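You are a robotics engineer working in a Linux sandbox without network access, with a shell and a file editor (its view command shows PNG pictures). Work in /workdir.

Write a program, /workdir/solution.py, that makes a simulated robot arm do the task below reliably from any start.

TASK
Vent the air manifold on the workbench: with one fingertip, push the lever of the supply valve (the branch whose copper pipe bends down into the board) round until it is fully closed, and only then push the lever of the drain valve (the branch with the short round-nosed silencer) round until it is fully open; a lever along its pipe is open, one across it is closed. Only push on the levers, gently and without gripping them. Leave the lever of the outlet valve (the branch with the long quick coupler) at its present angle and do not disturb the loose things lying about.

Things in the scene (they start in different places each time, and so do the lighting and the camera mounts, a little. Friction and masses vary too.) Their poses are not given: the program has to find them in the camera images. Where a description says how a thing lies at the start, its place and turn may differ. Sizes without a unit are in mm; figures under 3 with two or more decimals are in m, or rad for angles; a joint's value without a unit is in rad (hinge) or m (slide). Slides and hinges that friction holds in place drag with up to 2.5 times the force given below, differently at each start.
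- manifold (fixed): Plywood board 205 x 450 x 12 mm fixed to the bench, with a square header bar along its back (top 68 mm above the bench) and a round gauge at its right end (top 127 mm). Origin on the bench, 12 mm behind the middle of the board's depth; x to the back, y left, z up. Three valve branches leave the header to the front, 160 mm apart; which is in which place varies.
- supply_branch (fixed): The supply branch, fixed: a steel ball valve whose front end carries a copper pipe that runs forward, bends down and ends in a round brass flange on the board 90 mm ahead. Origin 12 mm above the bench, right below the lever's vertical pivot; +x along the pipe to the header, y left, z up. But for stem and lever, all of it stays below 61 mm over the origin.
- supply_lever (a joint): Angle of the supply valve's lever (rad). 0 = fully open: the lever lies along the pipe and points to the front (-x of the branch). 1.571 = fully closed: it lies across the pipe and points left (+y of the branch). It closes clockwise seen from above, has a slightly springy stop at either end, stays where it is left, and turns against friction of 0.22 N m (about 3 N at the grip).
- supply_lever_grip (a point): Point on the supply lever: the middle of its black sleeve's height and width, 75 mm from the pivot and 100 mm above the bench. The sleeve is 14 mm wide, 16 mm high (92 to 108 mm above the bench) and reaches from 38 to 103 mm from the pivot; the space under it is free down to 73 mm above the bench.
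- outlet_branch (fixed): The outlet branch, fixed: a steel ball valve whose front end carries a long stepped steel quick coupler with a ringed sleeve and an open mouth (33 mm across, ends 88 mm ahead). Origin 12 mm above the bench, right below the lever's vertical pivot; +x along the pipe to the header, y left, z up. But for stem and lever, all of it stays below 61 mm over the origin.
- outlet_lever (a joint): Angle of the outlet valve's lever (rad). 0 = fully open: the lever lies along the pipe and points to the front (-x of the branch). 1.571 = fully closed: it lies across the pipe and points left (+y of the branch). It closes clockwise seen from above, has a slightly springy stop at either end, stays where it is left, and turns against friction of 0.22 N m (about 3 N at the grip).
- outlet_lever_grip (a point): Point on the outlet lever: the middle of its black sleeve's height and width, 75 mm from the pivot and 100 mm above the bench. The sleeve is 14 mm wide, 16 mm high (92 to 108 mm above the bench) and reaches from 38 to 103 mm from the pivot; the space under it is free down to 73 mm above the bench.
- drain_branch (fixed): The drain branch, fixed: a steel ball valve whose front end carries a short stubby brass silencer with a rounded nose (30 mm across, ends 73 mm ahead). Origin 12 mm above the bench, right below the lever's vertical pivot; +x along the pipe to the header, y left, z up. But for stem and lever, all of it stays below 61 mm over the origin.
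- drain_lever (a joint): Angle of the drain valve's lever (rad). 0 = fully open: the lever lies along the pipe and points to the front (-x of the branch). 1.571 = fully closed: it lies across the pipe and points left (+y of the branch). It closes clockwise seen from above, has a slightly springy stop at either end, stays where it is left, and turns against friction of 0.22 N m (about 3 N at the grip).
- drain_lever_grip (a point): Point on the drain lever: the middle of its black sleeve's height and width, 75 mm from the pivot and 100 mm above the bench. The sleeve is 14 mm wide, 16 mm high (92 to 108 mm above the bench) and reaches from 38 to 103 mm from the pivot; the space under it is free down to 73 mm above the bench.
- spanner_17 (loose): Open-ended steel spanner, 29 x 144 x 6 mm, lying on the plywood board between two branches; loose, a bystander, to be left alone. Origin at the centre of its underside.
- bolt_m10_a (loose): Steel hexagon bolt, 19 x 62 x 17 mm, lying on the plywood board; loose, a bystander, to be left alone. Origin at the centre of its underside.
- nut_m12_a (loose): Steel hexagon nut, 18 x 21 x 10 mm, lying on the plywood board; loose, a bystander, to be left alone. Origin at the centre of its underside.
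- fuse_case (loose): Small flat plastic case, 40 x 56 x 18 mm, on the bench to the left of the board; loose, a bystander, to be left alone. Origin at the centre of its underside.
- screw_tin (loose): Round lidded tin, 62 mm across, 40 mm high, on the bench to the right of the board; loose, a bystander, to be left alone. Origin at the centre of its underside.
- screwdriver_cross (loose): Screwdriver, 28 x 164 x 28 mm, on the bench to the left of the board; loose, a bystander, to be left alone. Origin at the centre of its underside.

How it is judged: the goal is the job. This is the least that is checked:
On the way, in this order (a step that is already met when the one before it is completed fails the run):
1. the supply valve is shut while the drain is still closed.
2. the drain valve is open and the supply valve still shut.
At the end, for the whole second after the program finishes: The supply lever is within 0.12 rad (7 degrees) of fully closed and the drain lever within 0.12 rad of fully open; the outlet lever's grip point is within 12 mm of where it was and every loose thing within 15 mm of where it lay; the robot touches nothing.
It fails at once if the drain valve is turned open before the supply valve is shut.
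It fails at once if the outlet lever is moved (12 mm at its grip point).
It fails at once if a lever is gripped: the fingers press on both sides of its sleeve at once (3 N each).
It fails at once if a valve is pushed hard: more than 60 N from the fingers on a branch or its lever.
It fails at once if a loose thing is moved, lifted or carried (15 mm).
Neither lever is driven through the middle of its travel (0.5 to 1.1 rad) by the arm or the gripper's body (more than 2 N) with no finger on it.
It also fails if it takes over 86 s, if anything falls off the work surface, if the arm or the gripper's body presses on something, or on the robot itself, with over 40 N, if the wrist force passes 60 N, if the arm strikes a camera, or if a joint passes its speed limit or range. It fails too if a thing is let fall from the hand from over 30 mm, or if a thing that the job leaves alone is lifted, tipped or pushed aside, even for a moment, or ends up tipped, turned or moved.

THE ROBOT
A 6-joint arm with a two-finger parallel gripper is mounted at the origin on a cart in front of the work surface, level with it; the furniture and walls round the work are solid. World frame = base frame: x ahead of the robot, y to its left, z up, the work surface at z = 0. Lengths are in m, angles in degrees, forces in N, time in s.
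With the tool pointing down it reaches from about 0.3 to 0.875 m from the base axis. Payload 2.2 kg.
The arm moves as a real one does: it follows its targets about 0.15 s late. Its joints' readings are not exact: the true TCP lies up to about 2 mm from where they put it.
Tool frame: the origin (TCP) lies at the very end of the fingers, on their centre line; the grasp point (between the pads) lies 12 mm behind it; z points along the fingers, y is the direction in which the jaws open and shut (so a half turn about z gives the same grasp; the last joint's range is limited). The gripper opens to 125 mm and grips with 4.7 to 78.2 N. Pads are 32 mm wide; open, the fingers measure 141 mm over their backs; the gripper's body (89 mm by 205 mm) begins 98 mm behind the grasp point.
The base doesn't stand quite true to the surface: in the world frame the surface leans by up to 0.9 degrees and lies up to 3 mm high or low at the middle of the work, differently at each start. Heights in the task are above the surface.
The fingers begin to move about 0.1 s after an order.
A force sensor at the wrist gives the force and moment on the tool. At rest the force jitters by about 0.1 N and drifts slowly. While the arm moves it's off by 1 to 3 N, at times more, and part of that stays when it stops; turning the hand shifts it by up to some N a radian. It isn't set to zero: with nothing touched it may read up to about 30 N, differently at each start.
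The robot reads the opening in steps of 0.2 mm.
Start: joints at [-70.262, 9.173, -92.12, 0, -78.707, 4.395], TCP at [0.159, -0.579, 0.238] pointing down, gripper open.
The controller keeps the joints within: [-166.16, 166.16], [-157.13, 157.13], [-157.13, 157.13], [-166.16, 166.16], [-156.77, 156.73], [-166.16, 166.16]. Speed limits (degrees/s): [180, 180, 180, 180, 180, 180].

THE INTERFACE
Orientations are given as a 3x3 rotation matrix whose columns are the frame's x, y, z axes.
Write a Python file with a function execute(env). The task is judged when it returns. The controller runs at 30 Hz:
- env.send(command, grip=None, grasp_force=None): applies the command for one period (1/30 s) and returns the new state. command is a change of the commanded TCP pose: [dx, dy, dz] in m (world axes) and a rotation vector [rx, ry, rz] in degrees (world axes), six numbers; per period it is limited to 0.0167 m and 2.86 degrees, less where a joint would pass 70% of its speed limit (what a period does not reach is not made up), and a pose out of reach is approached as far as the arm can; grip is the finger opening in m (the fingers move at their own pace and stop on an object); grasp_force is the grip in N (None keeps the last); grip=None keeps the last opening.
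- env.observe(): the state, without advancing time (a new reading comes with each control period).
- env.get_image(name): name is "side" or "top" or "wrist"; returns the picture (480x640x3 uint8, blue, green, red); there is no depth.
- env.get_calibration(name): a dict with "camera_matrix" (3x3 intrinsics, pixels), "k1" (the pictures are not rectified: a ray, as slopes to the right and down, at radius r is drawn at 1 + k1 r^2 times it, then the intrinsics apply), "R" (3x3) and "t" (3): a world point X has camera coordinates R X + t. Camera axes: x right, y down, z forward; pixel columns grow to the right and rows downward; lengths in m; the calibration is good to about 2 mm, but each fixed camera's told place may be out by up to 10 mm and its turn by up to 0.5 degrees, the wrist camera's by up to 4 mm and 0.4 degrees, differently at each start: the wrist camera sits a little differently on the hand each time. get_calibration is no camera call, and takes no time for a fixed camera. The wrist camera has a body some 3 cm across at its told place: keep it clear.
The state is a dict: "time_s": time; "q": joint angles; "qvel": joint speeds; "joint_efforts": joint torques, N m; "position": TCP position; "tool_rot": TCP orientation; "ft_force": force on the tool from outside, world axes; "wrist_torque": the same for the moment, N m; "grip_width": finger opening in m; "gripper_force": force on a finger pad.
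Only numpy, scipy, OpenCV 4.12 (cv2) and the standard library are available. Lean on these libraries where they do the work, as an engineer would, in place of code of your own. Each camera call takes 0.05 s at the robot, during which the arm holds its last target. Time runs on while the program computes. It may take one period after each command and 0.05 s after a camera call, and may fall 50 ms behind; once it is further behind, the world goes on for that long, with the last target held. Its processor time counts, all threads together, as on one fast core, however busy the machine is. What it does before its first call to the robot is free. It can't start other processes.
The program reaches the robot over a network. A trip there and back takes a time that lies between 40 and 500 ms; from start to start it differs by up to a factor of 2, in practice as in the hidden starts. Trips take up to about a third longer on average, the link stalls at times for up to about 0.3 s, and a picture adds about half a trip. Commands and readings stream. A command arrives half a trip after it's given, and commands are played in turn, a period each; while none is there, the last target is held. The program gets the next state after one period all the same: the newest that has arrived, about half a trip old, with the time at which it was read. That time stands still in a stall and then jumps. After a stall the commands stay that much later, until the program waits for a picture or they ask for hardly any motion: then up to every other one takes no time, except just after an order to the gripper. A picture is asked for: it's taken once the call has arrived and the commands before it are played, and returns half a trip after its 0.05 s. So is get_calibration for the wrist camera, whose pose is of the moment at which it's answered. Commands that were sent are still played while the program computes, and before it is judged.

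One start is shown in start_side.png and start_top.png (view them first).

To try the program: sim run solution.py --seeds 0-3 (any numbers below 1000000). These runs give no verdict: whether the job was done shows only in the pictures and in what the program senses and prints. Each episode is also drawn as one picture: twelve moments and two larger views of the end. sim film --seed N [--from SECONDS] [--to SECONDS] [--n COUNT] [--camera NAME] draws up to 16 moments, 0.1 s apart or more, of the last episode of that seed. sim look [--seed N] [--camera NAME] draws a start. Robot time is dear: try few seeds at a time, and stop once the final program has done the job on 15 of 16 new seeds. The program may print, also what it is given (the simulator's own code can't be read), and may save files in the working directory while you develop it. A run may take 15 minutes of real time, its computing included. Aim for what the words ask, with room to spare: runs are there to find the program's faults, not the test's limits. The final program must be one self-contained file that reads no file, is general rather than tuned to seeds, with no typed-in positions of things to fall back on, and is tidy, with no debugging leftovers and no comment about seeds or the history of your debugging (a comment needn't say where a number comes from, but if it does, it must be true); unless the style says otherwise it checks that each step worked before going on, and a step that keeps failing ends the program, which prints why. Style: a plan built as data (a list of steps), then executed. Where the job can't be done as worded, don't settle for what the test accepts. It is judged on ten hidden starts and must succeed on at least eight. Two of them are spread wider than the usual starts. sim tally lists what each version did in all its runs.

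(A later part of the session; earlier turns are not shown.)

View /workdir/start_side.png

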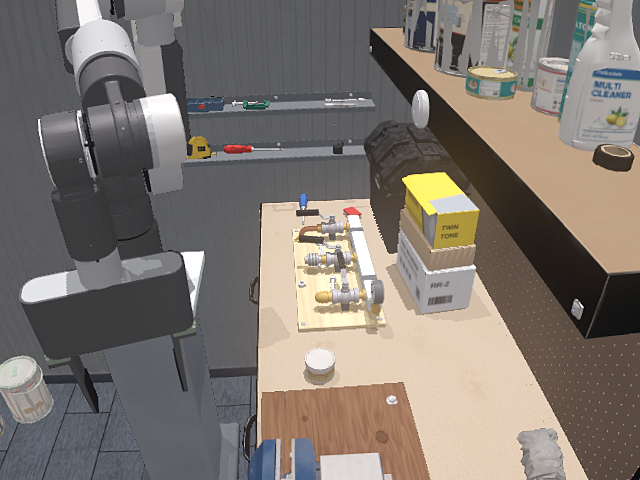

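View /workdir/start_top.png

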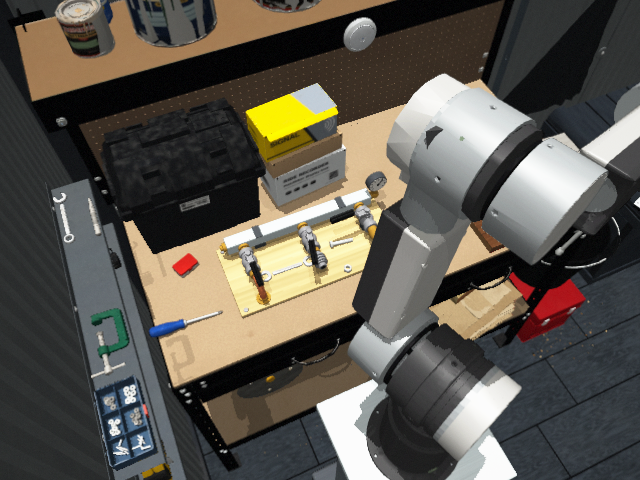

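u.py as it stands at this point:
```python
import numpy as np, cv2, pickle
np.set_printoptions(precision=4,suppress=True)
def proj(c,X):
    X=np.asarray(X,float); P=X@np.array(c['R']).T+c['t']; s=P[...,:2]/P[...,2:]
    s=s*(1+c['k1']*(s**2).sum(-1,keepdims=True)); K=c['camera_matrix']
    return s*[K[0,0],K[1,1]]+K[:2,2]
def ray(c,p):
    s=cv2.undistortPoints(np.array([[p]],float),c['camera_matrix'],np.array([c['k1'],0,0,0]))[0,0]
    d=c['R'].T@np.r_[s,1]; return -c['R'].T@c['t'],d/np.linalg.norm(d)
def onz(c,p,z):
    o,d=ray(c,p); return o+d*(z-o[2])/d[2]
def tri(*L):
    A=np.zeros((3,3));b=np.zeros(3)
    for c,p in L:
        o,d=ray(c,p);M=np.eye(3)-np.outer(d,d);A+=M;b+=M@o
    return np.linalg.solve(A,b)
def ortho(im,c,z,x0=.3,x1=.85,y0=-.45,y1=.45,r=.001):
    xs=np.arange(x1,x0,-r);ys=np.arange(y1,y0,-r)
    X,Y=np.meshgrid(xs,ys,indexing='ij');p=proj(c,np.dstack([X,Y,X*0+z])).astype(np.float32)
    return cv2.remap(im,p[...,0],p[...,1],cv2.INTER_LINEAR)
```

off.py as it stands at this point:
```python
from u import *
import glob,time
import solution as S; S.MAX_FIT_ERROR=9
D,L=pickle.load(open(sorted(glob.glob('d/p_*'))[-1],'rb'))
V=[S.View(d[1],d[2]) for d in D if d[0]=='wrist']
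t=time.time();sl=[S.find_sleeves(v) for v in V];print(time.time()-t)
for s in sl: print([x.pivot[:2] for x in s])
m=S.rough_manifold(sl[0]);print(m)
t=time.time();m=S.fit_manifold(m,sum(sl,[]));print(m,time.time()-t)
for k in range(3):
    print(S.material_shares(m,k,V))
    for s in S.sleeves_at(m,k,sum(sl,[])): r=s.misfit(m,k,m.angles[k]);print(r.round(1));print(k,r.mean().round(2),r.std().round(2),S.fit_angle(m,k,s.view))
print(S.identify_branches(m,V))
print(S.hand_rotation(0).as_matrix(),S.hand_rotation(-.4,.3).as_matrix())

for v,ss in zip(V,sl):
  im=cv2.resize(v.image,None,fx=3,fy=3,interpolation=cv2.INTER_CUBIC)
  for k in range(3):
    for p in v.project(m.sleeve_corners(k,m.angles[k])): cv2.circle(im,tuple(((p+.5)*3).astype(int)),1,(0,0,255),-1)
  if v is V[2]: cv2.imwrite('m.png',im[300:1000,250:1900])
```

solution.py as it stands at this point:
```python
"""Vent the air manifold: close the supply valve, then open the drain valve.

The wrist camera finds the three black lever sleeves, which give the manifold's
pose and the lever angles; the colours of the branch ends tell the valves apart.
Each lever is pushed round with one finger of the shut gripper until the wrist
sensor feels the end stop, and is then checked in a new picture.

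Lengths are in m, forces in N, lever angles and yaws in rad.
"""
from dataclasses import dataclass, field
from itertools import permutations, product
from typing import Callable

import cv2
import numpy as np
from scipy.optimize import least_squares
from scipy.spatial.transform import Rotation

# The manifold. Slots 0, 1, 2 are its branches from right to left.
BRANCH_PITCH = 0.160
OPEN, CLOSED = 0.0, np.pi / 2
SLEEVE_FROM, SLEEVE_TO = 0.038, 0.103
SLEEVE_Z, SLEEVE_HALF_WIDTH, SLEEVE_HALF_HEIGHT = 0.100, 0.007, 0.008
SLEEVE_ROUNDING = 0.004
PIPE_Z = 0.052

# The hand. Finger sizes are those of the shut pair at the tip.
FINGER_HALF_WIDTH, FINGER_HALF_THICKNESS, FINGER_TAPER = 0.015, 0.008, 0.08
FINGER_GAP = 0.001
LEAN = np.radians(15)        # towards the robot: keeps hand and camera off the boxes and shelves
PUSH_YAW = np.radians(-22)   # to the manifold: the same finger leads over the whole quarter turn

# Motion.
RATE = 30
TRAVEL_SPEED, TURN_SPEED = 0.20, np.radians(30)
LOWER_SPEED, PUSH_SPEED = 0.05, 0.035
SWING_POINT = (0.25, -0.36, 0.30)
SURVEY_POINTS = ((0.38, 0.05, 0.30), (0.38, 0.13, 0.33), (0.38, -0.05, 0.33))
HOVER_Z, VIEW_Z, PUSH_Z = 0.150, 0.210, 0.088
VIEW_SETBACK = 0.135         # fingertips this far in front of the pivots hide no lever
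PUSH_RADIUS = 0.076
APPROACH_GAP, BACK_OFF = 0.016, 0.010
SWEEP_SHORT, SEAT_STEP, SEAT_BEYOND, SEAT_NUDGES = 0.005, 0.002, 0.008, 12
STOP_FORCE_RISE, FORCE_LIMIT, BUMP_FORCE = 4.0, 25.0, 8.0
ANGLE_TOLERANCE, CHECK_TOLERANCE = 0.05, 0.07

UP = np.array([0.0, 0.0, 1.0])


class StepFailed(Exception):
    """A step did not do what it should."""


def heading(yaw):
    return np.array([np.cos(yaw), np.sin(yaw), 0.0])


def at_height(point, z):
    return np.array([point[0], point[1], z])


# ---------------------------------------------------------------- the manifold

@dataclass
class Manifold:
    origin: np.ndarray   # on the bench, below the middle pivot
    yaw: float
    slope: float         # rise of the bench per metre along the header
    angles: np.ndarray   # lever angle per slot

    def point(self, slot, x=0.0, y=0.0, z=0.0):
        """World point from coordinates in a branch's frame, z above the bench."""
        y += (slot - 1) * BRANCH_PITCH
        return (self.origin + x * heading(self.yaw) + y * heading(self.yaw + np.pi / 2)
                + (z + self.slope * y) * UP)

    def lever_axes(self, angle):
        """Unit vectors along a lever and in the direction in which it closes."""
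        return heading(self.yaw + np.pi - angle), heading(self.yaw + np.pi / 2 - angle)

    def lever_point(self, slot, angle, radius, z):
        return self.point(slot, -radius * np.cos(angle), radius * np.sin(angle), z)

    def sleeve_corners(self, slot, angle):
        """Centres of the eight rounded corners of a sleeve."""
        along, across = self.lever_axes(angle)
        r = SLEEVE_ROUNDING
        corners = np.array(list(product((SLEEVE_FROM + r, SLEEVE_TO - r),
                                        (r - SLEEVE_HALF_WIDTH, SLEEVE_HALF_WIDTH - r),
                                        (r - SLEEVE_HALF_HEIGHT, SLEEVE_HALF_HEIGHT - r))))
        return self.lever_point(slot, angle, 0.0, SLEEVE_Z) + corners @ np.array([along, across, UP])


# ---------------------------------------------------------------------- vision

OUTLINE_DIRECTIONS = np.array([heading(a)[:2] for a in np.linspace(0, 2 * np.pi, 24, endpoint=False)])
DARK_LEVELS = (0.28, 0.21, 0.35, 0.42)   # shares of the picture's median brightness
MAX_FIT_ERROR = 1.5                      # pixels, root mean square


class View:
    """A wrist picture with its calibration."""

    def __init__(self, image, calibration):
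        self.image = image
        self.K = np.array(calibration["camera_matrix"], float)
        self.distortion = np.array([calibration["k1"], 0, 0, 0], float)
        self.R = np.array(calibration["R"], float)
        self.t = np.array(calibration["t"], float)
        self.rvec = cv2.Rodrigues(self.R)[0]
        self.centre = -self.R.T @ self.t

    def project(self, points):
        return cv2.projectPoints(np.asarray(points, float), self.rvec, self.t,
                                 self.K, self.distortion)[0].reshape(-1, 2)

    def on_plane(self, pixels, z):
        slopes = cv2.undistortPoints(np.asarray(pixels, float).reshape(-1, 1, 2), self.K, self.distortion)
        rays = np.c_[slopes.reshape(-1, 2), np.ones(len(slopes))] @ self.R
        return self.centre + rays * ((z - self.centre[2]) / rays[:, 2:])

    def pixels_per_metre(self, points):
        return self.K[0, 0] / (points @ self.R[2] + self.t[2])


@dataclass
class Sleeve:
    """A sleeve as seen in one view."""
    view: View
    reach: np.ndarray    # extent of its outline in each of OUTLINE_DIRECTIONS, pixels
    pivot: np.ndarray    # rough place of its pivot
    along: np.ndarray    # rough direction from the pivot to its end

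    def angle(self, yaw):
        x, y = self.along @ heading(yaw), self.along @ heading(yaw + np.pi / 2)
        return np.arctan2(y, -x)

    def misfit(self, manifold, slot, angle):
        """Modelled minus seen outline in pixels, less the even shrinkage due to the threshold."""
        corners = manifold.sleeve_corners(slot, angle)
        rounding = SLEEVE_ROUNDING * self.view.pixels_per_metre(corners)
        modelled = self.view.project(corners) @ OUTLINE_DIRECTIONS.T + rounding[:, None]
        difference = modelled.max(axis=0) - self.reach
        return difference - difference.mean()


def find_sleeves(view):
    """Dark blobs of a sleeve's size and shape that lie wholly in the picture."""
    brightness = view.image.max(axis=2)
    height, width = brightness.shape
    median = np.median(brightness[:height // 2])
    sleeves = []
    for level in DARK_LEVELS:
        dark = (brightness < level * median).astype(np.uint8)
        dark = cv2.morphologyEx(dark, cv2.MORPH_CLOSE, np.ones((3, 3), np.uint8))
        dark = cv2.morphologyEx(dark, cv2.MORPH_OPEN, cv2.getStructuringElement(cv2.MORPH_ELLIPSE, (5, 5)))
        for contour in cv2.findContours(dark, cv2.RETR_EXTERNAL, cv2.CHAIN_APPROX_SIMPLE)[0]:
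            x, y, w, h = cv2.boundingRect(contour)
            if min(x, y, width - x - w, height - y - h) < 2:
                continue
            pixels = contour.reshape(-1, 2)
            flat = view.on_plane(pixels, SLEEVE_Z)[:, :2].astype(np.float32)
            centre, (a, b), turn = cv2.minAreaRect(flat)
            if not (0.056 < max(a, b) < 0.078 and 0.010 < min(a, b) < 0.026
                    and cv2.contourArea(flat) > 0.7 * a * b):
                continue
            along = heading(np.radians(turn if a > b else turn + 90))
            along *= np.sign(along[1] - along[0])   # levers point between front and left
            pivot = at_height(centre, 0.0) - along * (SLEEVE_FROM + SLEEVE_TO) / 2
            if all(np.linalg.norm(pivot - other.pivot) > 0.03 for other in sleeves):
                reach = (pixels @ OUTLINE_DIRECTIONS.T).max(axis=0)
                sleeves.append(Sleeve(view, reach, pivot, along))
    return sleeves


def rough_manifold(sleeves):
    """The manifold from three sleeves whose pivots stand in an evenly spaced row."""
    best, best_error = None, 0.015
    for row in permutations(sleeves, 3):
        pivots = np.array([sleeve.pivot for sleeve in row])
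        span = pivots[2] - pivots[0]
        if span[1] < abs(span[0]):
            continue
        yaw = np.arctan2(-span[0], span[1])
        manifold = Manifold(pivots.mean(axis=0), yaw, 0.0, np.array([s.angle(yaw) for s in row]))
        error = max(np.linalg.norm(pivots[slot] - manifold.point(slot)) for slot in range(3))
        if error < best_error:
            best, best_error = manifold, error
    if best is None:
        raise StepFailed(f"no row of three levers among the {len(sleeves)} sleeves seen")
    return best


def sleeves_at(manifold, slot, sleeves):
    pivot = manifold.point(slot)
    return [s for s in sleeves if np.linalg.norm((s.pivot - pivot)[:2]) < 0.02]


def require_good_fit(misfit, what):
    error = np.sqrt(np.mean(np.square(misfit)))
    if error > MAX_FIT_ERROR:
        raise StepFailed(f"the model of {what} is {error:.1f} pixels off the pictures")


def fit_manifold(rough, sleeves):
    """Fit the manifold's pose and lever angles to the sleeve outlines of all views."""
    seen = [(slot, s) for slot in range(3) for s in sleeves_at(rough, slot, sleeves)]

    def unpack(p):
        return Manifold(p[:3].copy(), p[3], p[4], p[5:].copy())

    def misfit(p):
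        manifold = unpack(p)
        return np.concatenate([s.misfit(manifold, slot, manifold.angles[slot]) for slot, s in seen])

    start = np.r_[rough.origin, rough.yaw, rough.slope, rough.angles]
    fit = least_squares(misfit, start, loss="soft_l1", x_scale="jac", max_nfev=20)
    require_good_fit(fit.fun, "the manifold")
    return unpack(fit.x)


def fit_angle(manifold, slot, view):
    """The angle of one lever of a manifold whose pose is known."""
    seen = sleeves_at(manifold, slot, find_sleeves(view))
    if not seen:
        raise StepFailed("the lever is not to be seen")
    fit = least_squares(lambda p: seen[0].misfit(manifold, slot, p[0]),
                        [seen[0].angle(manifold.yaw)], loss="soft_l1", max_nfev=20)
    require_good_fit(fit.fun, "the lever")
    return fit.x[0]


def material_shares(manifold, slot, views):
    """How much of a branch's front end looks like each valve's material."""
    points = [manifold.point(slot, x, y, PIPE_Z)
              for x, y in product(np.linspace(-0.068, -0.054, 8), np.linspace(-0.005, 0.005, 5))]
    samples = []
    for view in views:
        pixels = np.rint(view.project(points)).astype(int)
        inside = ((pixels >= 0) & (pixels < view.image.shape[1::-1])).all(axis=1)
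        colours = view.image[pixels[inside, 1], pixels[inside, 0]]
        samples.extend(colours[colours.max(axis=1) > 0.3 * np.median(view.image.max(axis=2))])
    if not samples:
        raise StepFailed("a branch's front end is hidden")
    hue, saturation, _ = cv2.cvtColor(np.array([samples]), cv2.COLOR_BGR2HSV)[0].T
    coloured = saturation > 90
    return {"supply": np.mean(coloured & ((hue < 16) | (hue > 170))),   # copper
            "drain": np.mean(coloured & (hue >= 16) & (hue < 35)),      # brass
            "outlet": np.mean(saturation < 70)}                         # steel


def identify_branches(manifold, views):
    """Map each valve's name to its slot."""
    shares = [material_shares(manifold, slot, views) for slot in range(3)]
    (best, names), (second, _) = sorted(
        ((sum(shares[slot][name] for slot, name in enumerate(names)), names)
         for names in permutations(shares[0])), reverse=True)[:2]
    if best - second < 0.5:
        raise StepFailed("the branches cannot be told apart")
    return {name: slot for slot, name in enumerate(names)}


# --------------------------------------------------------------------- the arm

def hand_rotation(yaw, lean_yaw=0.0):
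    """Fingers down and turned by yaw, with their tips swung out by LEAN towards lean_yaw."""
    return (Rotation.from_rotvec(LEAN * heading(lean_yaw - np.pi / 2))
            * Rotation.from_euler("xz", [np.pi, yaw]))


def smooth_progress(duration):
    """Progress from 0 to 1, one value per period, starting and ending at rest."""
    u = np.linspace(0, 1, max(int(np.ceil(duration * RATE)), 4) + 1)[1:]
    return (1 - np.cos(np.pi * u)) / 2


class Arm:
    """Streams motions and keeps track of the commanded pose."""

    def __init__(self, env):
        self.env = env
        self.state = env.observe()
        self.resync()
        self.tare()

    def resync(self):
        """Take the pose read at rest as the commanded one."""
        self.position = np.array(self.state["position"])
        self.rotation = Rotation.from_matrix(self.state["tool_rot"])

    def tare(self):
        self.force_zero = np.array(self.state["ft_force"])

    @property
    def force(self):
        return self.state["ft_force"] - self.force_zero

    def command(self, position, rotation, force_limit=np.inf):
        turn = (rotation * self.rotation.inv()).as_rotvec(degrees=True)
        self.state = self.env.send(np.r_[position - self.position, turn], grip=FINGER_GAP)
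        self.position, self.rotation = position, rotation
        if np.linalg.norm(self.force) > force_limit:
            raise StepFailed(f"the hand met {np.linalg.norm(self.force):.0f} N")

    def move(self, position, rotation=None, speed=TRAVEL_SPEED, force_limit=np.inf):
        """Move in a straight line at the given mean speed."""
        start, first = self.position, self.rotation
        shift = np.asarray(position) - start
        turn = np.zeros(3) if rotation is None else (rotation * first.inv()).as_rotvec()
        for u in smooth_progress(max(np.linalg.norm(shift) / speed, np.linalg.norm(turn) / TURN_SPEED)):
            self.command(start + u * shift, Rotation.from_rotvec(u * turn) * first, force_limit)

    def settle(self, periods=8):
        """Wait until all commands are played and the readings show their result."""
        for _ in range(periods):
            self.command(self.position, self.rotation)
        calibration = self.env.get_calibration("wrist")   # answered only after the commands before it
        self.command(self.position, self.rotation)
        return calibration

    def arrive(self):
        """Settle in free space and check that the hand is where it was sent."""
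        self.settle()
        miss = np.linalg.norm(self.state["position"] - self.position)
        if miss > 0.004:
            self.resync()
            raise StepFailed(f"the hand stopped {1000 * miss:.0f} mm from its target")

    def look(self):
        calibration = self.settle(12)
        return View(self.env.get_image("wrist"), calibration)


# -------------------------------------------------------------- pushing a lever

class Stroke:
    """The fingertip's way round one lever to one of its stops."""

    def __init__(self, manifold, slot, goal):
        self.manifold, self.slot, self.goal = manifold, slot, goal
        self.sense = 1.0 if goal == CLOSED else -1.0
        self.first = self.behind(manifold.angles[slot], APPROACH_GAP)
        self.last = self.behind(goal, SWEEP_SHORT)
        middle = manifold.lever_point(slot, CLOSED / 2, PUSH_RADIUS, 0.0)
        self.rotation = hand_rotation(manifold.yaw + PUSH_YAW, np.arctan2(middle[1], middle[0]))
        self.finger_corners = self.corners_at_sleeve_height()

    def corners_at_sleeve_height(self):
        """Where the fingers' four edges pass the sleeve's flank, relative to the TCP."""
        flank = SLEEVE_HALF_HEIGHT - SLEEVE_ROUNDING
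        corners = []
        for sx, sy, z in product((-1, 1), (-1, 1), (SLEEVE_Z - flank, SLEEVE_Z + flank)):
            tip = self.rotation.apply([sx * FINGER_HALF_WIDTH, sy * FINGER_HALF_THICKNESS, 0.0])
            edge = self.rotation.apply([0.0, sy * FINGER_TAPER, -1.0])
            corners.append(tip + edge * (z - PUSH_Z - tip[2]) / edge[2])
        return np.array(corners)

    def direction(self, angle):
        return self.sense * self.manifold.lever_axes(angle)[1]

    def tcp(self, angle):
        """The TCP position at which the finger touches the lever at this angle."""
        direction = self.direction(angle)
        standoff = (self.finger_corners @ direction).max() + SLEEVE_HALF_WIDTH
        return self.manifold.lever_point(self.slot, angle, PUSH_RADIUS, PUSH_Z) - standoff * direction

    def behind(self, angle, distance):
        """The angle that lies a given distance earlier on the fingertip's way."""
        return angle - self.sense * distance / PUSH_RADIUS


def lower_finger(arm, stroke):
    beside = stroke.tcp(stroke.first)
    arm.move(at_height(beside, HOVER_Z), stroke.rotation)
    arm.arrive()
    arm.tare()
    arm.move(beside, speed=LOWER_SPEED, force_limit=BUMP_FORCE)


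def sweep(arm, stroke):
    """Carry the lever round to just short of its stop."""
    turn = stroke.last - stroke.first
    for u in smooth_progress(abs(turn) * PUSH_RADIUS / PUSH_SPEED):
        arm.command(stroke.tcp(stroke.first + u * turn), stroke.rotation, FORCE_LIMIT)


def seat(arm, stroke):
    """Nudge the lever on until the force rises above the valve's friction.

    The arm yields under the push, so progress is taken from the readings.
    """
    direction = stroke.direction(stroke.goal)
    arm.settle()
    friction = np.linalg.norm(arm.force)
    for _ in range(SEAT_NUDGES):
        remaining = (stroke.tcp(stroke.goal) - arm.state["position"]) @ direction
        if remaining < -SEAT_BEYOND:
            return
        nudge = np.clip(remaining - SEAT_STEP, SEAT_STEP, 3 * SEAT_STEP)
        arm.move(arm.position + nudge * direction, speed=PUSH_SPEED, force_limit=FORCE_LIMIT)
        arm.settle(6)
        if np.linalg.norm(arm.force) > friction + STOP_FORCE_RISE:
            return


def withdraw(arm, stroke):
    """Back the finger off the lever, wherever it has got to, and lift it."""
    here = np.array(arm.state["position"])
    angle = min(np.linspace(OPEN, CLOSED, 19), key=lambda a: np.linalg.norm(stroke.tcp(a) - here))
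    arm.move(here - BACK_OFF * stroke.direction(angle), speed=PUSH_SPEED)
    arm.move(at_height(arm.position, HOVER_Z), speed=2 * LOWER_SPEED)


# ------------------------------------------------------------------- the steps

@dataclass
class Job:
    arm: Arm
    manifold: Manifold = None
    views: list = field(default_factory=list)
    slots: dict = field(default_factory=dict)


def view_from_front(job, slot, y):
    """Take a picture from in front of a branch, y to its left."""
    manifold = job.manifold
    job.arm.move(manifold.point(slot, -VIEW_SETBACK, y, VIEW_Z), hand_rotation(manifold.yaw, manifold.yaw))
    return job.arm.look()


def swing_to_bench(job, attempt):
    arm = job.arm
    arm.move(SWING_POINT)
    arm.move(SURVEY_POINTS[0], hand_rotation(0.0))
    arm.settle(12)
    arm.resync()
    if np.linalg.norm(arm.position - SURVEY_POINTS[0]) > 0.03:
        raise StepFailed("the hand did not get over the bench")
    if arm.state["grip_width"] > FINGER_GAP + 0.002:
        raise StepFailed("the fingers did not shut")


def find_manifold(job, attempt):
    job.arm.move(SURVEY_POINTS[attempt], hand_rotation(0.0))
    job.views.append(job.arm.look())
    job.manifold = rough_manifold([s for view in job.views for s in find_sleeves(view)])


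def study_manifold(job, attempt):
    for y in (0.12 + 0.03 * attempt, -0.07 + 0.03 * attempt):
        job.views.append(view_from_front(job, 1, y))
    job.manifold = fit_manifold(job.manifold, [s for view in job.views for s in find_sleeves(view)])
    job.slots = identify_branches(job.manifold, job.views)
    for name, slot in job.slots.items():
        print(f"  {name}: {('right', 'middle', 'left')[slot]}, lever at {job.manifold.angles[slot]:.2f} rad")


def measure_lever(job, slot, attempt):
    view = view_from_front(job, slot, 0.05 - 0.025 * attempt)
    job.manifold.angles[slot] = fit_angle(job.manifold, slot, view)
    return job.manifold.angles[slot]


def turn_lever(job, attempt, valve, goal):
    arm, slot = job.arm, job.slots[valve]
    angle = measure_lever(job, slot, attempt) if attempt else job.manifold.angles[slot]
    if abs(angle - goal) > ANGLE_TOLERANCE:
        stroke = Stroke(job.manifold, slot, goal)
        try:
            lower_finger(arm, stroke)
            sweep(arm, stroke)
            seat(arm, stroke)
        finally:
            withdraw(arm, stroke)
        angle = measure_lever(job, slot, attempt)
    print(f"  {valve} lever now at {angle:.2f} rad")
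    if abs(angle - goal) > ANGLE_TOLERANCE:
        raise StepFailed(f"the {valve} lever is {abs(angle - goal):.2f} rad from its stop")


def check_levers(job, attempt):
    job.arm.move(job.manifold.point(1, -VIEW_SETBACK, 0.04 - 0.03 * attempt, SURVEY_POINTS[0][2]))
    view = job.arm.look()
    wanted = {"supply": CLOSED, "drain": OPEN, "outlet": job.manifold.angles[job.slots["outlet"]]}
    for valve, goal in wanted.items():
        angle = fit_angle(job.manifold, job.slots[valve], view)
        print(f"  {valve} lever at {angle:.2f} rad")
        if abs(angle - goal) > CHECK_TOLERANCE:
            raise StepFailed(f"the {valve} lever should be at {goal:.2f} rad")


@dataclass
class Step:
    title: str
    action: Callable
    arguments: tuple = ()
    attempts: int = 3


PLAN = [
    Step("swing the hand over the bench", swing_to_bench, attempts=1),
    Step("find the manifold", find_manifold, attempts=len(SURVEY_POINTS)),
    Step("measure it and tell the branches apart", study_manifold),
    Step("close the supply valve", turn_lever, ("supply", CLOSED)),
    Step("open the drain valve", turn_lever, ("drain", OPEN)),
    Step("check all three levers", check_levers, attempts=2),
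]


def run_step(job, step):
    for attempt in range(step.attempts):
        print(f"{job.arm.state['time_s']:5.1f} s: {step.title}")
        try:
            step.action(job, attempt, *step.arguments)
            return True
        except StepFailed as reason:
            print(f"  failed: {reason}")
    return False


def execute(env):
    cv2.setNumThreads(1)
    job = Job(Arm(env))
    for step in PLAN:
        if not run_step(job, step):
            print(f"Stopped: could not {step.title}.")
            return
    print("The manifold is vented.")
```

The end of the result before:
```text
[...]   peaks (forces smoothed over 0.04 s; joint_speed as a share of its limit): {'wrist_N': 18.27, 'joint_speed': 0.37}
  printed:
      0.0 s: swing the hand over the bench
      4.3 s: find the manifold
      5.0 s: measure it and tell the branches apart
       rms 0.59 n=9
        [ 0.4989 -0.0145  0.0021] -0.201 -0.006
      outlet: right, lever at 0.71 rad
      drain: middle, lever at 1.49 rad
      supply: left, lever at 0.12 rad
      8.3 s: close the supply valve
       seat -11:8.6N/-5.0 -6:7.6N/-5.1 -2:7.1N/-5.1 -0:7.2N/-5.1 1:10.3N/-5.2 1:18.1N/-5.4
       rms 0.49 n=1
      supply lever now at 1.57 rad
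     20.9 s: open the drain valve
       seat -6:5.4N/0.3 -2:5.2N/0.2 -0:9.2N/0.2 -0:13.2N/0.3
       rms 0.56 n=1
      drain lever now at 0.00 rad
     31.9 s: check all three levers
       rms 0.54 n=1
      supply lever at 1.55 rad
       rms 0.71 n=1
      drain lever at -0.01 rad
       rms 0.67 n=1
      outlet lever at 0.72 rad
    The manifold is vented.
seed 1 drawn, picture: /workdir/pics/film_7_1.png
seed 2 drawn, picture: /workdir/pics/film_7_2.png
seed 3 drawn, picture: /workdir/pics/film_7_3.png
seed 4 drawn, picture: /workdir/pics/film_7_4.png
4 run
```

```bash
cd /workdir; cat > v.py <<'E'
from u import *
import glob
R=[pickle.load(open(f,'rb'))[1] for f in sorted(glob.glob('d/r_*'))]
print([len(r) for r in R])
s1=[r for r in R if len(r)==3][0]; s3=[r for r in R if len(r)==7][0]
ims=[s1[0][0],s1[1][0],s3[4][0],s3[5][0]]
def mk(i):
    b=i.max(2);m=np.median(b[:240]);print(m);o=np.zeros_like(i)
    for l,c in [(.42,(255,0,0)),(.35,(0,160,0)),(.28,(0,0,255)),(.21,(255,255,255))]: o[b<l*m]=c
    return o
cv2.imwrite('m.png',np.vstack([np.hstack([i[:330],mk(i)[:330]]) for i in ims]))
E
python3 v.py
```

View /workdir/m.png

```text
[5, 3, 6, 6, 7]
178.0
173.0
193.0
194.0
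```

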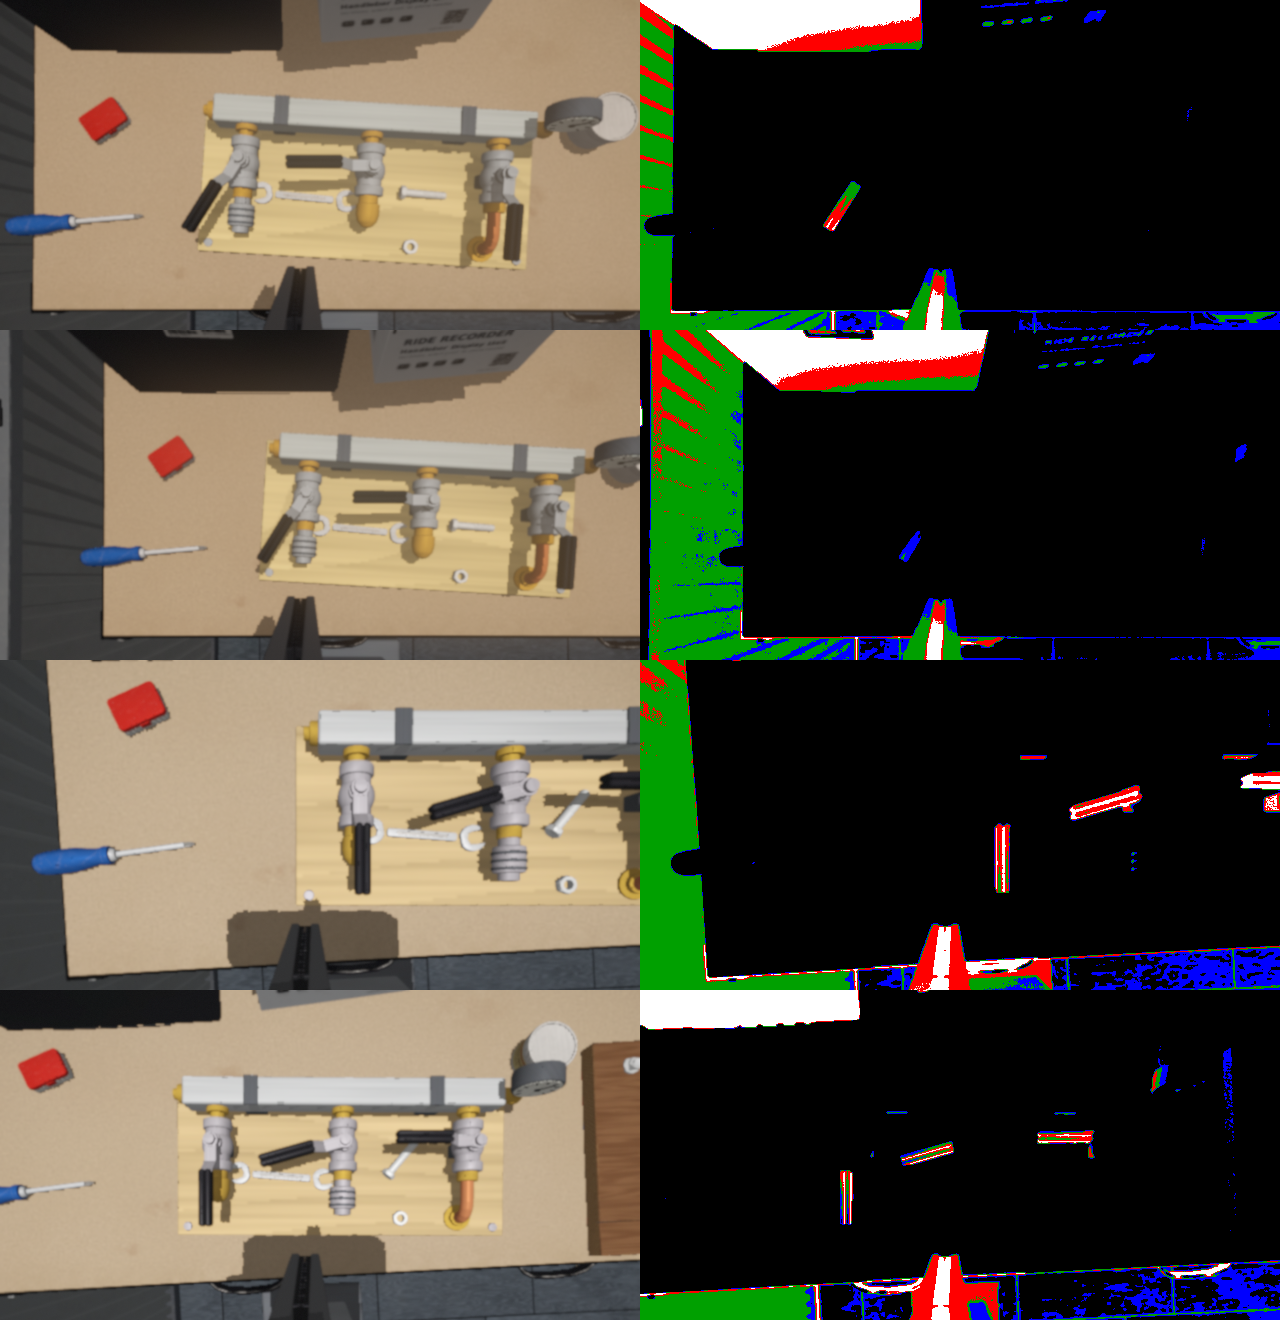

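```bash
cd /workdir; python3 - <<'E'
s=open('solution.py').read()
a=s.index('def find_sleeves(view):'); b=s.index('def rough_manifold')
s=s[:a]+'''def dark_outlines(image):
    """Outlines of dark blobs at many thresholds, since glare can turn a black sleeve grey."""
    brightness = image.max(axis=2).astype(np.float32)
    chroma = brightness - image.min(axis=2)
    height, width = brightness.shape
    disc = cv2.getStructuringElement(cv2.MORPH_ELLIPSE, (5, 5))
    for shade in (brightness, brightness + chroma):   # the second sets sleeves off from shadows on wood
        shade = cv2.morphologyEx(shade, cv2.MORPH_OPEN, np.ones((3, 3), np.uint8))
        shade = cv2.morphologyEx(shade, cv2.MORPH_CLOSE, disc)
        for threshold in DARK_LEVELS * np.median(shade[:height // 2]):
            dark = (shade < threshold).astype(np.uint8)
            for contour in cv2.findContours(dark, cv2.RETR_EXTERNAL, cv2.CHAIN_APPROX_SIMPLE)[0]:
                x, y, w, h = cv2.boundingRect(contour)
                if 25 < max(w, h) < 130 and min(x, y, width - x - w, height - y - h) >= 2:
                    yield contour.reshape(-1, 2)


def find_sleeves(view):
    """The most sleeve-like outline at each place where there is one."""
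    candidates = []
    for pixels in dark_outlines(view.image):
        flat = view.on_plane(pixels, SLEEVE_Z)[:, :2].astype(np.float32)
        centre, (a, b), turn = cv2.minAreaRect(flat)
        if 0.056 < max(a, b) < 0.080 and 0.010 < min(a, b) < 0.028 and cv2.contourArea(flat) > 0.7 * a * b:
            along = heading(np.radians(turn if a > b else turn + 90))
            along *= np.sign(along[1] - along[0])   # levers point between front and left
            pivot = at_height(centre, 0.0) - along * (SLEEVE_FROM + SLEEVE_TO) / 2
            candidates.append(Sleeve(view, (pixels @ OUTLINE_DIRECTIONS.T).max(axis=0), pivot, along))
    sleeves = []
    for sleeve in sorted(candidates, key=Sleeve.shape_error):
        if sleeve.shape_error() > MAX_FIT_ERROR:
            break
        if all(np.linalg.norm(sleeve.pivot - other.pivot) > 0.03 for other in sleeves):
            sleeves.append(sleeve)
    return sleeves


'''+s[b:]
s=s.replace('''        return difference - difference.mean()
''','''        return difference - difference.mean()

    def shape_error(self):
        """How far the outline is from a sleeve's, whatever its place, in pixels."""
        misfit = self.misfit(Manifold(self.pivot, 0.0, 0.0, None), 1, self.angle(0.0))
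        shift = np.linalg.lstsq(OUTLINE_DIRECTIONS, misfit, rcond=None)[0]
        return np.std(misfit - OUTLINE_DIRECTIONS @ shift)
''')
s=s.replace("DARK_LEVELS = (0.28, 0.21, 0.35, 0.42)   #","DARK_LEVELS = np.arange(0.15, 0.85, 0.05)   #").replace("MAX_FIT_ERROR = 1.5                      #","MAX_FIT_ERROR = 2.0                         #")
a=s.index('def material_shares'); b=s.index('# --------------------------------------------------------------------- the arm')
s=s[:a]+'''def nose_colour(manifold, slot, views):
    """Hue (degrees) and saturation of a branch's front end, where no lever hides it."""
    points = [manifold.point(slot, x, y, PIPE_Z)
              for x, y in product(np.linspace(-0.068, -0.054, 8), np.linspace(-0.004, 0.004, 5))]
    samples = []
    for view in views:
        height, width = view.image.shape[:2]
        hidden = np.zeros((height, width), np.uint8)
        for other, angle in enumerate(manifold.angles):
            corners = manifold.sleeve_corners(other, angle)
            hull = cv2.convexHull(np.rint(view.project(corners)).astype(np.int32))
            rim = SLEEVE_ROUNDING * view.pixels_per_metre(corners).max() + 1
            cv2.fillConvexPoly(hidden, hull, 1)
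            cv2.polylines(hidden, [hull], True, 1, int(2 * rim) + 1)
        samples += [view.image[v, u] for u, v in np.rint(view.project(points)).astype(int)
                    if 0 <= u < width and 0 <= v < height and not hidden[v, u]]
    if len(samples) < 15:
        raise StepFailed("a branch's front end is hidden")
    colour = np.median(samples, axis=0).astype(np.float32)
    hue, saturation, _ = cv2.cvtColor(colour[None, None], cv2.COLOR_BGR2HSV)[0, 0]
    return (hue + 180) % 360 - 180, saturation


def identify_branches(manifold, views):
    """Map each valve's name to its slot: steel is the greyest, and copper is redder than brass."""
    hue, saturation = np.array([nose_colour(manifold, slot, views) for slot in range(3)]).T
    outlet, *coloured = np.argsort(saturation)
    supply, drain = sorted(coloured, key=lambda slot: hue[slot])
    if saturation[coloured[0]] - saturation[outlet] < 0.15 or hue[drain] - hue[supply] < 8:
        raise StepFailed("the branches cannot be told apart")
    return {"supply": supply, "drain": drain, "outlet": outlet}


'''+s[b:]
open('solution.py','w').write(s)
E
cat > off.py <<'E'
from u import *
import glob,time,sys
import solution as S
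cv2.setNumThreads(1)
for f in sorted(glob.glob('d/r_*'))[int(sys.argv[1]):]:
    V=[S.View(*x) for x in pickle.load(open(f,'rb'))[1]]
    t=time.time();sl=[S.find_sleeves(v) for v in V];print(f,'t/view %.2f'%((time.time()-t)/len(V)))
    m=S.rough_manifold(sl[0]); m=S.fit_manifold(m,sum(sl[:3],[])); print('  ',m.origin,round(m.yaw,3),round(m.slope,3),m.angles)
    print('  ',np.array([S.nose_colour(m,k,V[:3]) for k in range(3)]).ravel().round(2),{k:int(v) for k,v in S.identify_branches(m,V[:3]).items()})
    for v,ss in zip(V,sl):
        o=[]
        for k in range(3):
            q=S.sleeves_at(m,k,ss)
            if q: a=S.fit_angle(m,k,v); o.append('%6.3f(%.1f %.1f)'%(a,q[0].shape_error(),q[0].misfit(m,k,a).std()))
            else: o.append(' '*15)
        print('    ',len(ss),*o)
E
python3 off.py 0
```

```text
d/r_1799220064435.pkl t/view 0.12
   [0.5259 0.018  0.0043] -0.073 0.007 [1.5333 0.0514 0.5443]
   [  44.42    0.62   19.69    0.61 -140.      0.04] {'supply': 1, 'drain': 0, 'outlet': 2}
     5  1.537(0.2 0.6)  0.038(0.2 0.9)  0.546(0.2 0.3)
     3  1.535(0.3 0.4)  0.058(0.2 0.4)  0.543(0.2 0.4)
     3  1.530(0.3 0.3)  0.051(0.3 0.3)                
     3  1.536(0.3 0.5)  1.578(0.3 0.4)  0.552(0.2 0.5)
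Traceback (most recent call last):
  File "/workdir/off.py", line 14, in <module>
    if q: a=S.fit_angle(m,k,v); o.append('%6.3f(%.1f %.1f)'%(a,q[0].shape_error(),q[0].misfit(m,k,a).std()))
            ~~~~~~~~~~~^^^^^^^
  File "/workdir/solution.py", line 243, in fit_angle
    require_good_fit(fit.fun, "the lever")
    ~~~~~~~~~~~~~~~~^^^^^^^^^^^^^^^^^^^^^^
  File "/workdir/solution.py", line 216, in require_good_fit
    raise StepFailed(f"the model of {what} is {error:.1f} pixels off the pictures")
solution.StepFailed: the model of the lever is 2.3 pixels off the pictures
```

```bash
cd /workdir; sed -i 's/^cv2.setNumThreads(1)/cv2.setNumThreads(1); S.require_good_fit=lambda *a:0/' off.py; python3 off.py 0
```

```text
d/r_1799220064435.pkl t/view 0.22
   [0.5259 0.018  0.0043] -0.073 0.007 [1.5333 0.0514 0.5443]
   [  44.42    0.62   19.69    0.61 -140.      0.04] {'supply': 1, 'drain': 0, 'outlet': 2}
     5  1.537(0.2 0.6)  0.038(0.2 0.9)  0.546(0.2 0.3)
     3  1.535(0.3 0.4)  0.058(0.2 0.4)  0.543(0.2 0.4)
     3  1.530(0.3 0.3)  0.051(0.3 0.3)                
     3  1.536(0.3 0.5)  1.578(0.3 0.4)  0.552(0.2 0.5)
     2 -0.013(0.2 0.4)  1.579(0.3 2.3)                
d/r_1799220160638.pkl t/view 0.09
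   [ 0.4961 -0.0248  0.0018] -0.056 0.004 [0.0236 1.5141 0.5065]
   [23.93  0.57 38.82  0.62 30.    0.04] {'supply': 0, 'drain': 1, 'outlet': 2}
     4  0.022(0.2 0.2)  1.512(0.2 0.3)  0.511(0.2 0.3)
     4  0.019(0.3 0.3)  1.522(0.2 0.3)  0.504(0.2 0.4)
     4  0.030(0.2 0.3)  1.509(0.2 0.2)  0.504(0.2 0.2)
d/r_1799220205698.pkl t/view 0.17
   [ 0.4989 -0.0145  0.0017] -0.2 -0.008 [0.7127 1.4925 0.1164]
   [-75.     0.04  44.63   0.64  23.08   0.59] {'supply': 2, 'drain': 1, 'outlet': 0}
     3  0.715(0.4 0.4)  1.490(0.2 0.4)  0.114(0.2 0.3)
     3  0.717(0.9 0.6)  1.495(0.2 0.3)  0.119(0.2 0.5)
     3  0.707(0.2 0.5)  1.492(0.4 0.6)  0.115(0.3 0.5)
     2                  1.500(1.1 1.1)  1.573(0.2 0.3)
     3  0.720(0.7 0.4)  0.004(0.3 0.5)  1.574(0.3 0.9)
     3  0.712(0.4 0.7) -0.006(0.2 0.8)  1.565(0.2 0.6)
d/r_1799220210002.pkl t/view 0.11
   [ 0.4937 -0.0334 -0.0004] -0.119 0.025 [0.7705 0.0965 1.5577]
   [-90.     0.01  23.52   0.56  41.9    0.67] {'supply': 1, 'drain': 2, 'outlet': 0}
     4  0.760(0.3 1.3)  0.086(0.2 0.7)  1.560(0.4 0.9)
     3  0.770(0.5 0.6)  0.105(0.2 0.3)  1.556(0.6 1.2)
     3  0.775(0.3 0.4)  0.093(0.2 0.3)                
     4  0.770(0.4 0.7)  1.571(0.2 0.3)  1.559(0.5 0.5)
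     2                  1.555(0.4 0.9)  0.012(0.5 0.8)
     4  0.768(0.4 0.6)  1.567(0.2 0.3) -0.005(0.1 0.3)
d/r_1799220211613.pkl t/view 0.09
   [ 0.4819 -0.0668  0.0013] -0.053 0.018 [0.1029 1.2841 1.5506]
   [ 20.58   0.6  -60.     0.02  43.92   0.63] {'supply': 0, 'drain': 2, 'outlet': 1}
     5  0.100(0.2 0.3)  1.278(0.2 0.4)  1.547(0.4 0.5)
     5  0.107(0.5 0.5)  1.287(0.2 0.2)  1.553(0.3 0.4)
     1  0.102(0.4 0.4)                                
     2  1.570(0.2 0.7)                                
     1                                  0.018(0.3 0.8)
     4  1.564(0.4 0.6)  1.279(0.3 0.6) -0.014(0.2 0.5)
     4  1.553(0.2 0.6)  1.275(0.4 0.8) -0.022(0.2 0.5)
```

```bash
cd /workdir; python3 -c "
from u import *
import glob
R=[pickle.load(open(f,'rb'))[1] for f in sorted(glob.glob('d/r_*'))]
I=[R[4][2][0],R[4][3][0],R[3][1][0],R[2][3][0]]
cv2.imwrite('m.png',cv2.resize(np.vstack([np.hstack([i[:320] for i in I[:2]]),np.hstack([i[:320] for i in I[2:]])]),None,fx=1.4,fy=1.4))"
```

View /workdir/m.png

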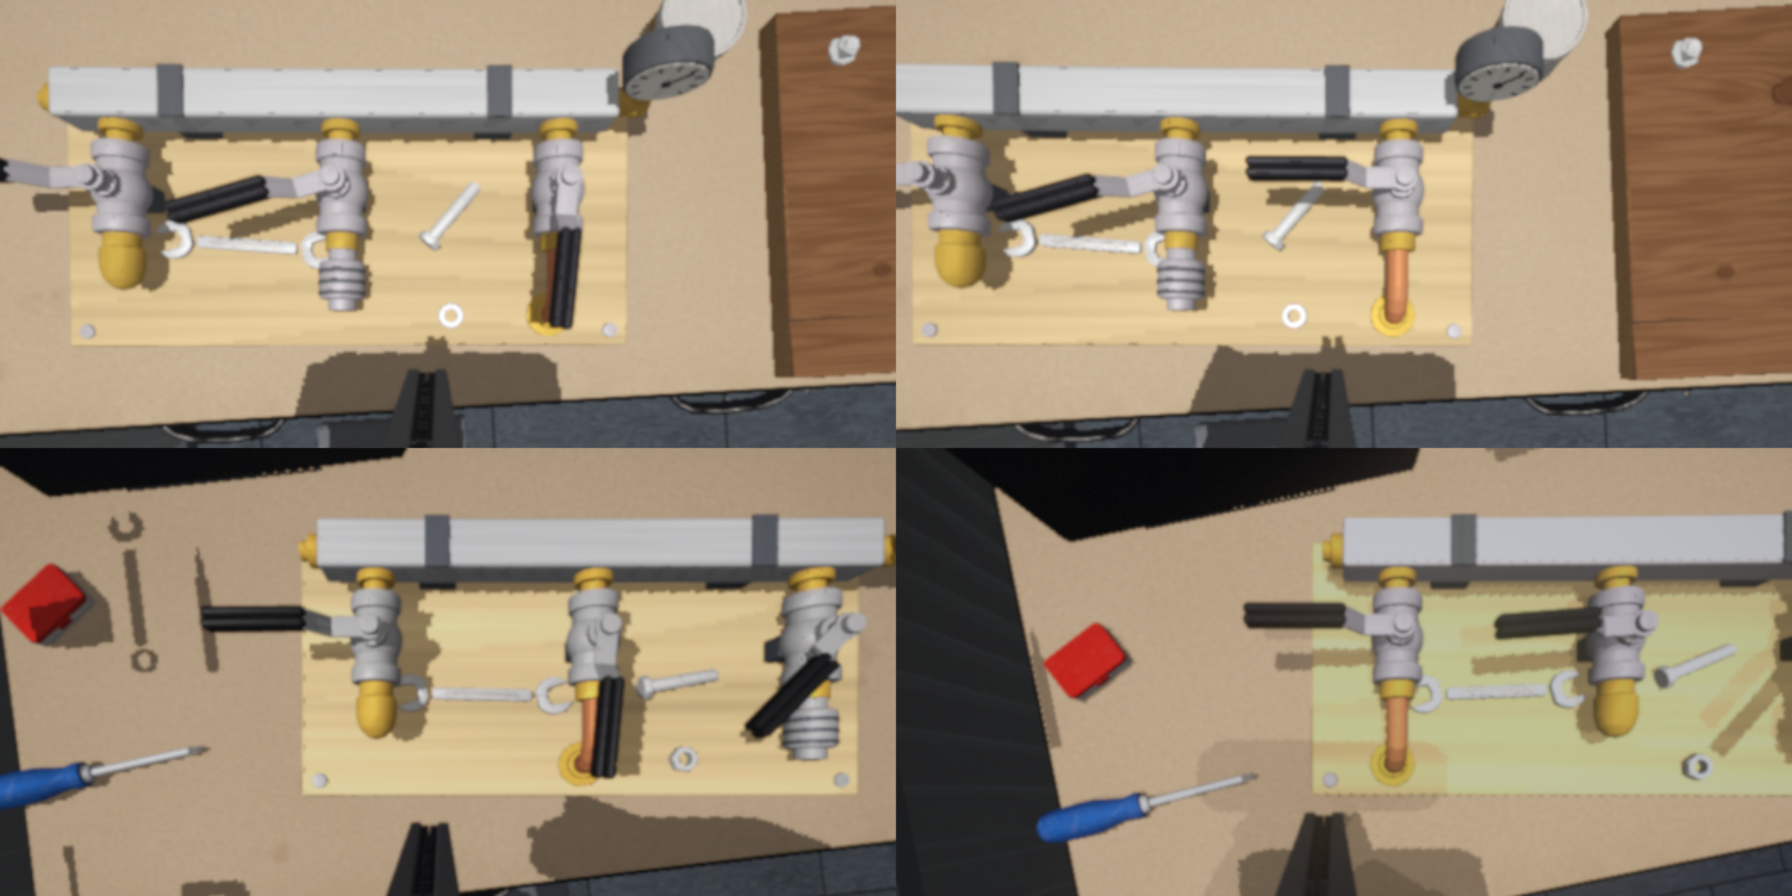

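```bash
cd /workdir; python3 - <<'E'
s=open('solution.py').read()
s=s.replace("other.pivot) > 0.03 for","other.pivot) > 0.012 for")
a=s.index('def sleeves_at'); b=s.index('def require_good_fit')
s=s[:a]+'''def sleeve_at(manifold, slot, view):
    """The view's sleeve that belongs to a slot, or None."""
    def distance(sleeve):
        return np.linalg.norm((sleeve.pivot - manifold.point(slot))[:2])

    return min((s for s in view.sleeves if distance(s) < 0.015), key=distance, default=None)


'''+s[b:]
s=s.replace("def fit_manifold(rough, sleeves):","def fit_manifold(rough, views):")
s=s.replace("[(slot, s) for slot in range(3) for s in sleeves_at(rough, slot, sleeves)]","[(slot, s) for slot in range(3) for view in views if (s := sleeve_at(rough, slot, view))]")
s=s.replace('''    fit = least_squares(misfit, start, loss="soft_l1", x_scale="jac", max_nfev=20)
''','''    limit = np.r_[np.full(4, np.inf), MAX_BENCH_SLOPE, np.full(3, np.inf)]
    fit = least_squares(misfit, start, bounds=(-limit, limit), loss="soft_l1", x_scale="jac", max_nfev=20)
''')
s=s.replace("PIPE_Z = 0.052\n","PIPE_Z = 0.052\nMAX_BENCH_SLOPE = 0.016\n")
s=s.replace("seen = sleeves_at(manifold, slot, find_sleeves(view))\n    if not seen:","sleeve = sleeve_at(manifold, slot, view)\n    if sleeve is None:").replace("seen[0]","sleeve")
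s=s.replace("        self.centre = -self.R.T @ self.t\n","        self.centre = -self.R.T @ self.t\n        self.sleeves = find_sleeves(self)\n")
s=s.replace('"""A wrist picture with its calibration."""','"""A wrist picture with its calibration and the sleeves found in it."""')
s=s.replace("rough_manifold([s for view in job.views for s in find_sleeves(view)])","rough_manifold([s for view in job.views for s in view.sleeves])")
s=s.replace("fit_manifold(job.manifold, [s for view in job.views for s in find_sleeves(view)])","fit_manifold(job.manifold, job.views)")
s=s.replace("(0.38, 0.13, 0.33), (0.38, -0.05, 0.33))","(0.36, -0.05, 0.33), (0.36, 0.13, 0.33))\nRETRY_SHIFTS = (0.0, -0.03, 0.03)   # sideways, to get a different view on each attempt")
s=s.replace("for y in (0.12 + 0.03 * attempt, -0.07 + 0.03 * attempt):\n        job.views.append(view_from_front(job, 1, y))","for y in (0.12, -0.07):\n        job.views.append(view_from_front(job, 1, y + RETRY_SHIFTS[attempt]))")
s=s.replace("0.05 - 0.025 * attempt","0.04 + RETRY_SHIFTS[attempt]").replace("0.04 - 0.03 * attempt","0.04 + RETRY_SHIFTS[attempt]")
s=s.replace("check_levers, attempts=2)","check_levers)")
open('solution.py','w').write(s)
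o=open('off.py').read()
o=o.replace("sum(sl[:3],[])","V[:3]").replace("q=S.sleeves_at(m,k,ss)","q=S.sleeve_at(m,k,v)").replace("q[0]","q")
open('off.py','w').write(o)
E
python3 off.py 0 | grep -A1 pkl; cat solution.py wrap.py > dev.py; sim run dev.py --seeds 1,5,6,7,8 | grep -v 'rms 0'
```

```text
d/r_1799220064435.pkl t/view 0.10
   [0.5259 0.018  0.0043] -0.073 0.007 [1.5333 0.0514 0.5443]
--
d/r_1799220160638.pkl t/view 0.09
   [ 0.4961 -0.0248  0.0018] -0.056 0.004 [0.0236 1.5141 0.5065]
--
d/r_1799220205698.pkl t/view 0.08
   [ 0.4989 -0.0145  0.0017] -0.2 -0.008 [0.7127 1.4925 0.1164]
--
d/r_1799220210002.pkl t/view 0.09
   [ 0.4939 -0.033  -0.0009] -0.121 0.016 [0.7682 0.0897 1.5592]
--
d/r_1799220211613.pkl t/view 0.08
   [ 0.482  -0.0667  0.0012] -0.053 0.016 [0.103  1.283  1.5499]
seed 1: ran (35.29 s, 0.13 s of it while the program computed)
  peaks (forces smoothed over 0.04 s; joint_speed as a share of its limit): {'wrist_N': 11.54, 'joint_speed': 0.41}
  printed:
      0.0 s: swing the hand over the bench
      4.3 s: find the manifold
      5.0 s: measure it and tell the branches apart
        [ 0.4967 -0.024   0.0033] -0.058 -0.0
      supply: right, lever at 0.03 rad
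      drain: middle, lever at 1.50 rad
      outlet: left, lever at 0.50 rad
      8.4 s: close the supply valve
       seat -5:4.5N/0.0 -2:4.0N/-0.0 -0:3.9N/-0.0 2:4.8N/-0.1 3:10.5N/-0.3
      supply lever now at 1.56 rad
     20.1 s: open the drain valve
       seat -5:5.2N/0.2 -2:5.0N/0.0 0:5.9N/-0.1 2:6.7N/-0.3 3:11.6N/-0.3
      drain lever now at -0.00 rad
     32.1 s: check all three levers
      supply lever at 1.55 rad
      drain lever at -0.01 rad
      outlet lever at 0.48 rad
    The manifold is vented.
seed 5: ran (34.76 s, 1.07 s of it while the program computed)
  peaks (forces smoothed over 0.04 s; joint_speed as a share of its limit): {'wrist_N': 14.3, 'joint_speed': 0.36}
  printed:
      0.0 s: swing the hand over the bench
      4.3 s: find the manifold
      5.0 s: measure it and tell the branches apart
        [ 5.08e-01  1.91e-02 -5.00e-04] -0.056 0.012
      supply: right, lever at 0.04 rad
      drain: left, lever at 1.52 rad
      outlet: middle, lever at -0.01 rad
      8.9 s: close the supply valve
       seat -5:4.3N/0.0 -2:5.5N/-0.1 -2:14.4N/-0.4
      supply lever now at 1.58 rad
     19.3 s: open the drain valve
       seat -6:5.9N/0.7 -2:5.3N/0.6 -1:8.2N/0.8 -1:13.5N/0.9
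      drain lever now at -0.00 rad
     31.2 s: check all three levers
       rms 1.10 n=1
      supply lever at 1.57 rad
      drain lever at -0.01 rad
      outlet lever at -0.01 rad
    The manifold is vented.
seed 6: ran (36.52 s, 0.39 s of it while the program computed)
  peaks (forces smoothed over 0.04 s; joint_speed as a share of its limit): {'wrist_N': 12.5, 'joint_speed': 0.36}
  printed:
      0.0 s: swing the hand over the bench
      4.3 s: find the manifold
      failed: no row of three levers among the 3 sleeves seen
      5.0 s: find the manifold
      6.5 s: measure it and tell the branches apart
        [ 0.507  -0.0599  0.0067] -0.091 0.011
      supply: middle, lever at 0.13 rad
      drain: left, lever at 1.48 rad
      outlet: right, lever at 1.36 rad
     10.1 s: close the supply valve
       seat -11:6.4N/-3.6 -5:6.0N/-3.7 -2:5.9N/-3.7 0:5.4N/-3.6 2:12.4N/-3.4
      supply lever now at 1.58 rad
     21.4 s: open the drain valve
       seat -10:8.1N/5.1 -4:7.1N/5.0 -2:7.7N/4.9 -0:8.8N/4.9 -0:12.7N/5.1
      drain lever now at 0.01 rad
     33.0 s: check all three levers
      supply lever at 1.56 rad
      drain lever at -0.00 rad
      outlet lever at 1.36 rad
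    The manifold is vented.
seed 7: ran (35.47 s, 0.27 s of it while the program computed)
  peaks (forces smoothed over 0.04 s; joint_speed as a share of its limit): {'wrist_N': 14.57, 'joint_speed': 0.35}
  printed:
      0.0 s: swing the hand over the bench
      4.3 s: find the manifold
      5.0 s: measure it and tell the branches apart
        [ 0.5242 -0.0539  0.003 ] -0.009 0.011
      supply: middle, lever at 0.05 rad
      drain: left, lever at 1.52 rad
      outlet: right, lever at 0.37 rad
      8.3 s: close the supply valve
       seat -12:6.9N/-3.7 -6:6.6N/-3.7 -2:6.6N/-3.7 0:6.6N/-3.7 2:6.9N/-3.7 2:14.2N/-4.2
      supply lever now at 1.57 rad
     20.5 s: open the drain valve
       seat -5:4.9N/0.4 -2:5.3N/0.2 0:6.5N/-0.0 1:9.8N/0.1
      drain lever now at 0.00 rad
     31.8 s: check all three levers
      supply lever at 1.55 rad
      drain lever at -0.02 rad
      outlet lever at 0.37 rad
    The manifold is vented.
seed 8: ran (34.08 s, 0.12 s of it while the program computed)
  peaks (forces smoothed over 0.04 s; joint_speed as a share of its limit): {'wrist_N': 10.77, 'joint_speed': 0.35}
  printed:
      0.0 s: swing the hand over the bench
      4.3 s: find the manifold
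      5.0 s: measure it and tell the branches apart
        [0.5039 0.0676 0.002 ] 0.09 -0.009
      supply: middle, lever at 0.10 rad
      drain: left, lever at 1.56 rad
      outlet: right, lever at 0.18 rad
      8.4 s: close the supply valve
       seat -11:5.8N/-3.9 -5:5.2N/-4.0 -2:5.5N/-3.9 2:10.9N/-2.8
      supply lever now at 1.56 rad
     19.2 s: open the drain valve
       seat -5:4.8N/-0.0 -2:4.5N/-0.1 -0:4.7N/-0.1 0:9.3N/0.1
      drain lever now at -0.01 rad
     30.6 s: check all three levers
      supply lever at 1.55 rad
      drain lever at -0.01 rad
      outlet lever at 0.18 rad
    The manifold is vented.
seed 1 drawn, picture: /workdir/pics/film_12_1.png
seed 5 drawn, picture: /workdir/pics/film_12_5.png
seed 6 drawn, picture: /workdir/pics/film_12_6.png
seed 7 drawn, picture: /workdir/pics/film_12_7.png
seed 8 drawn, picture: /workdir/pics/film_12_8.png
5 run
```

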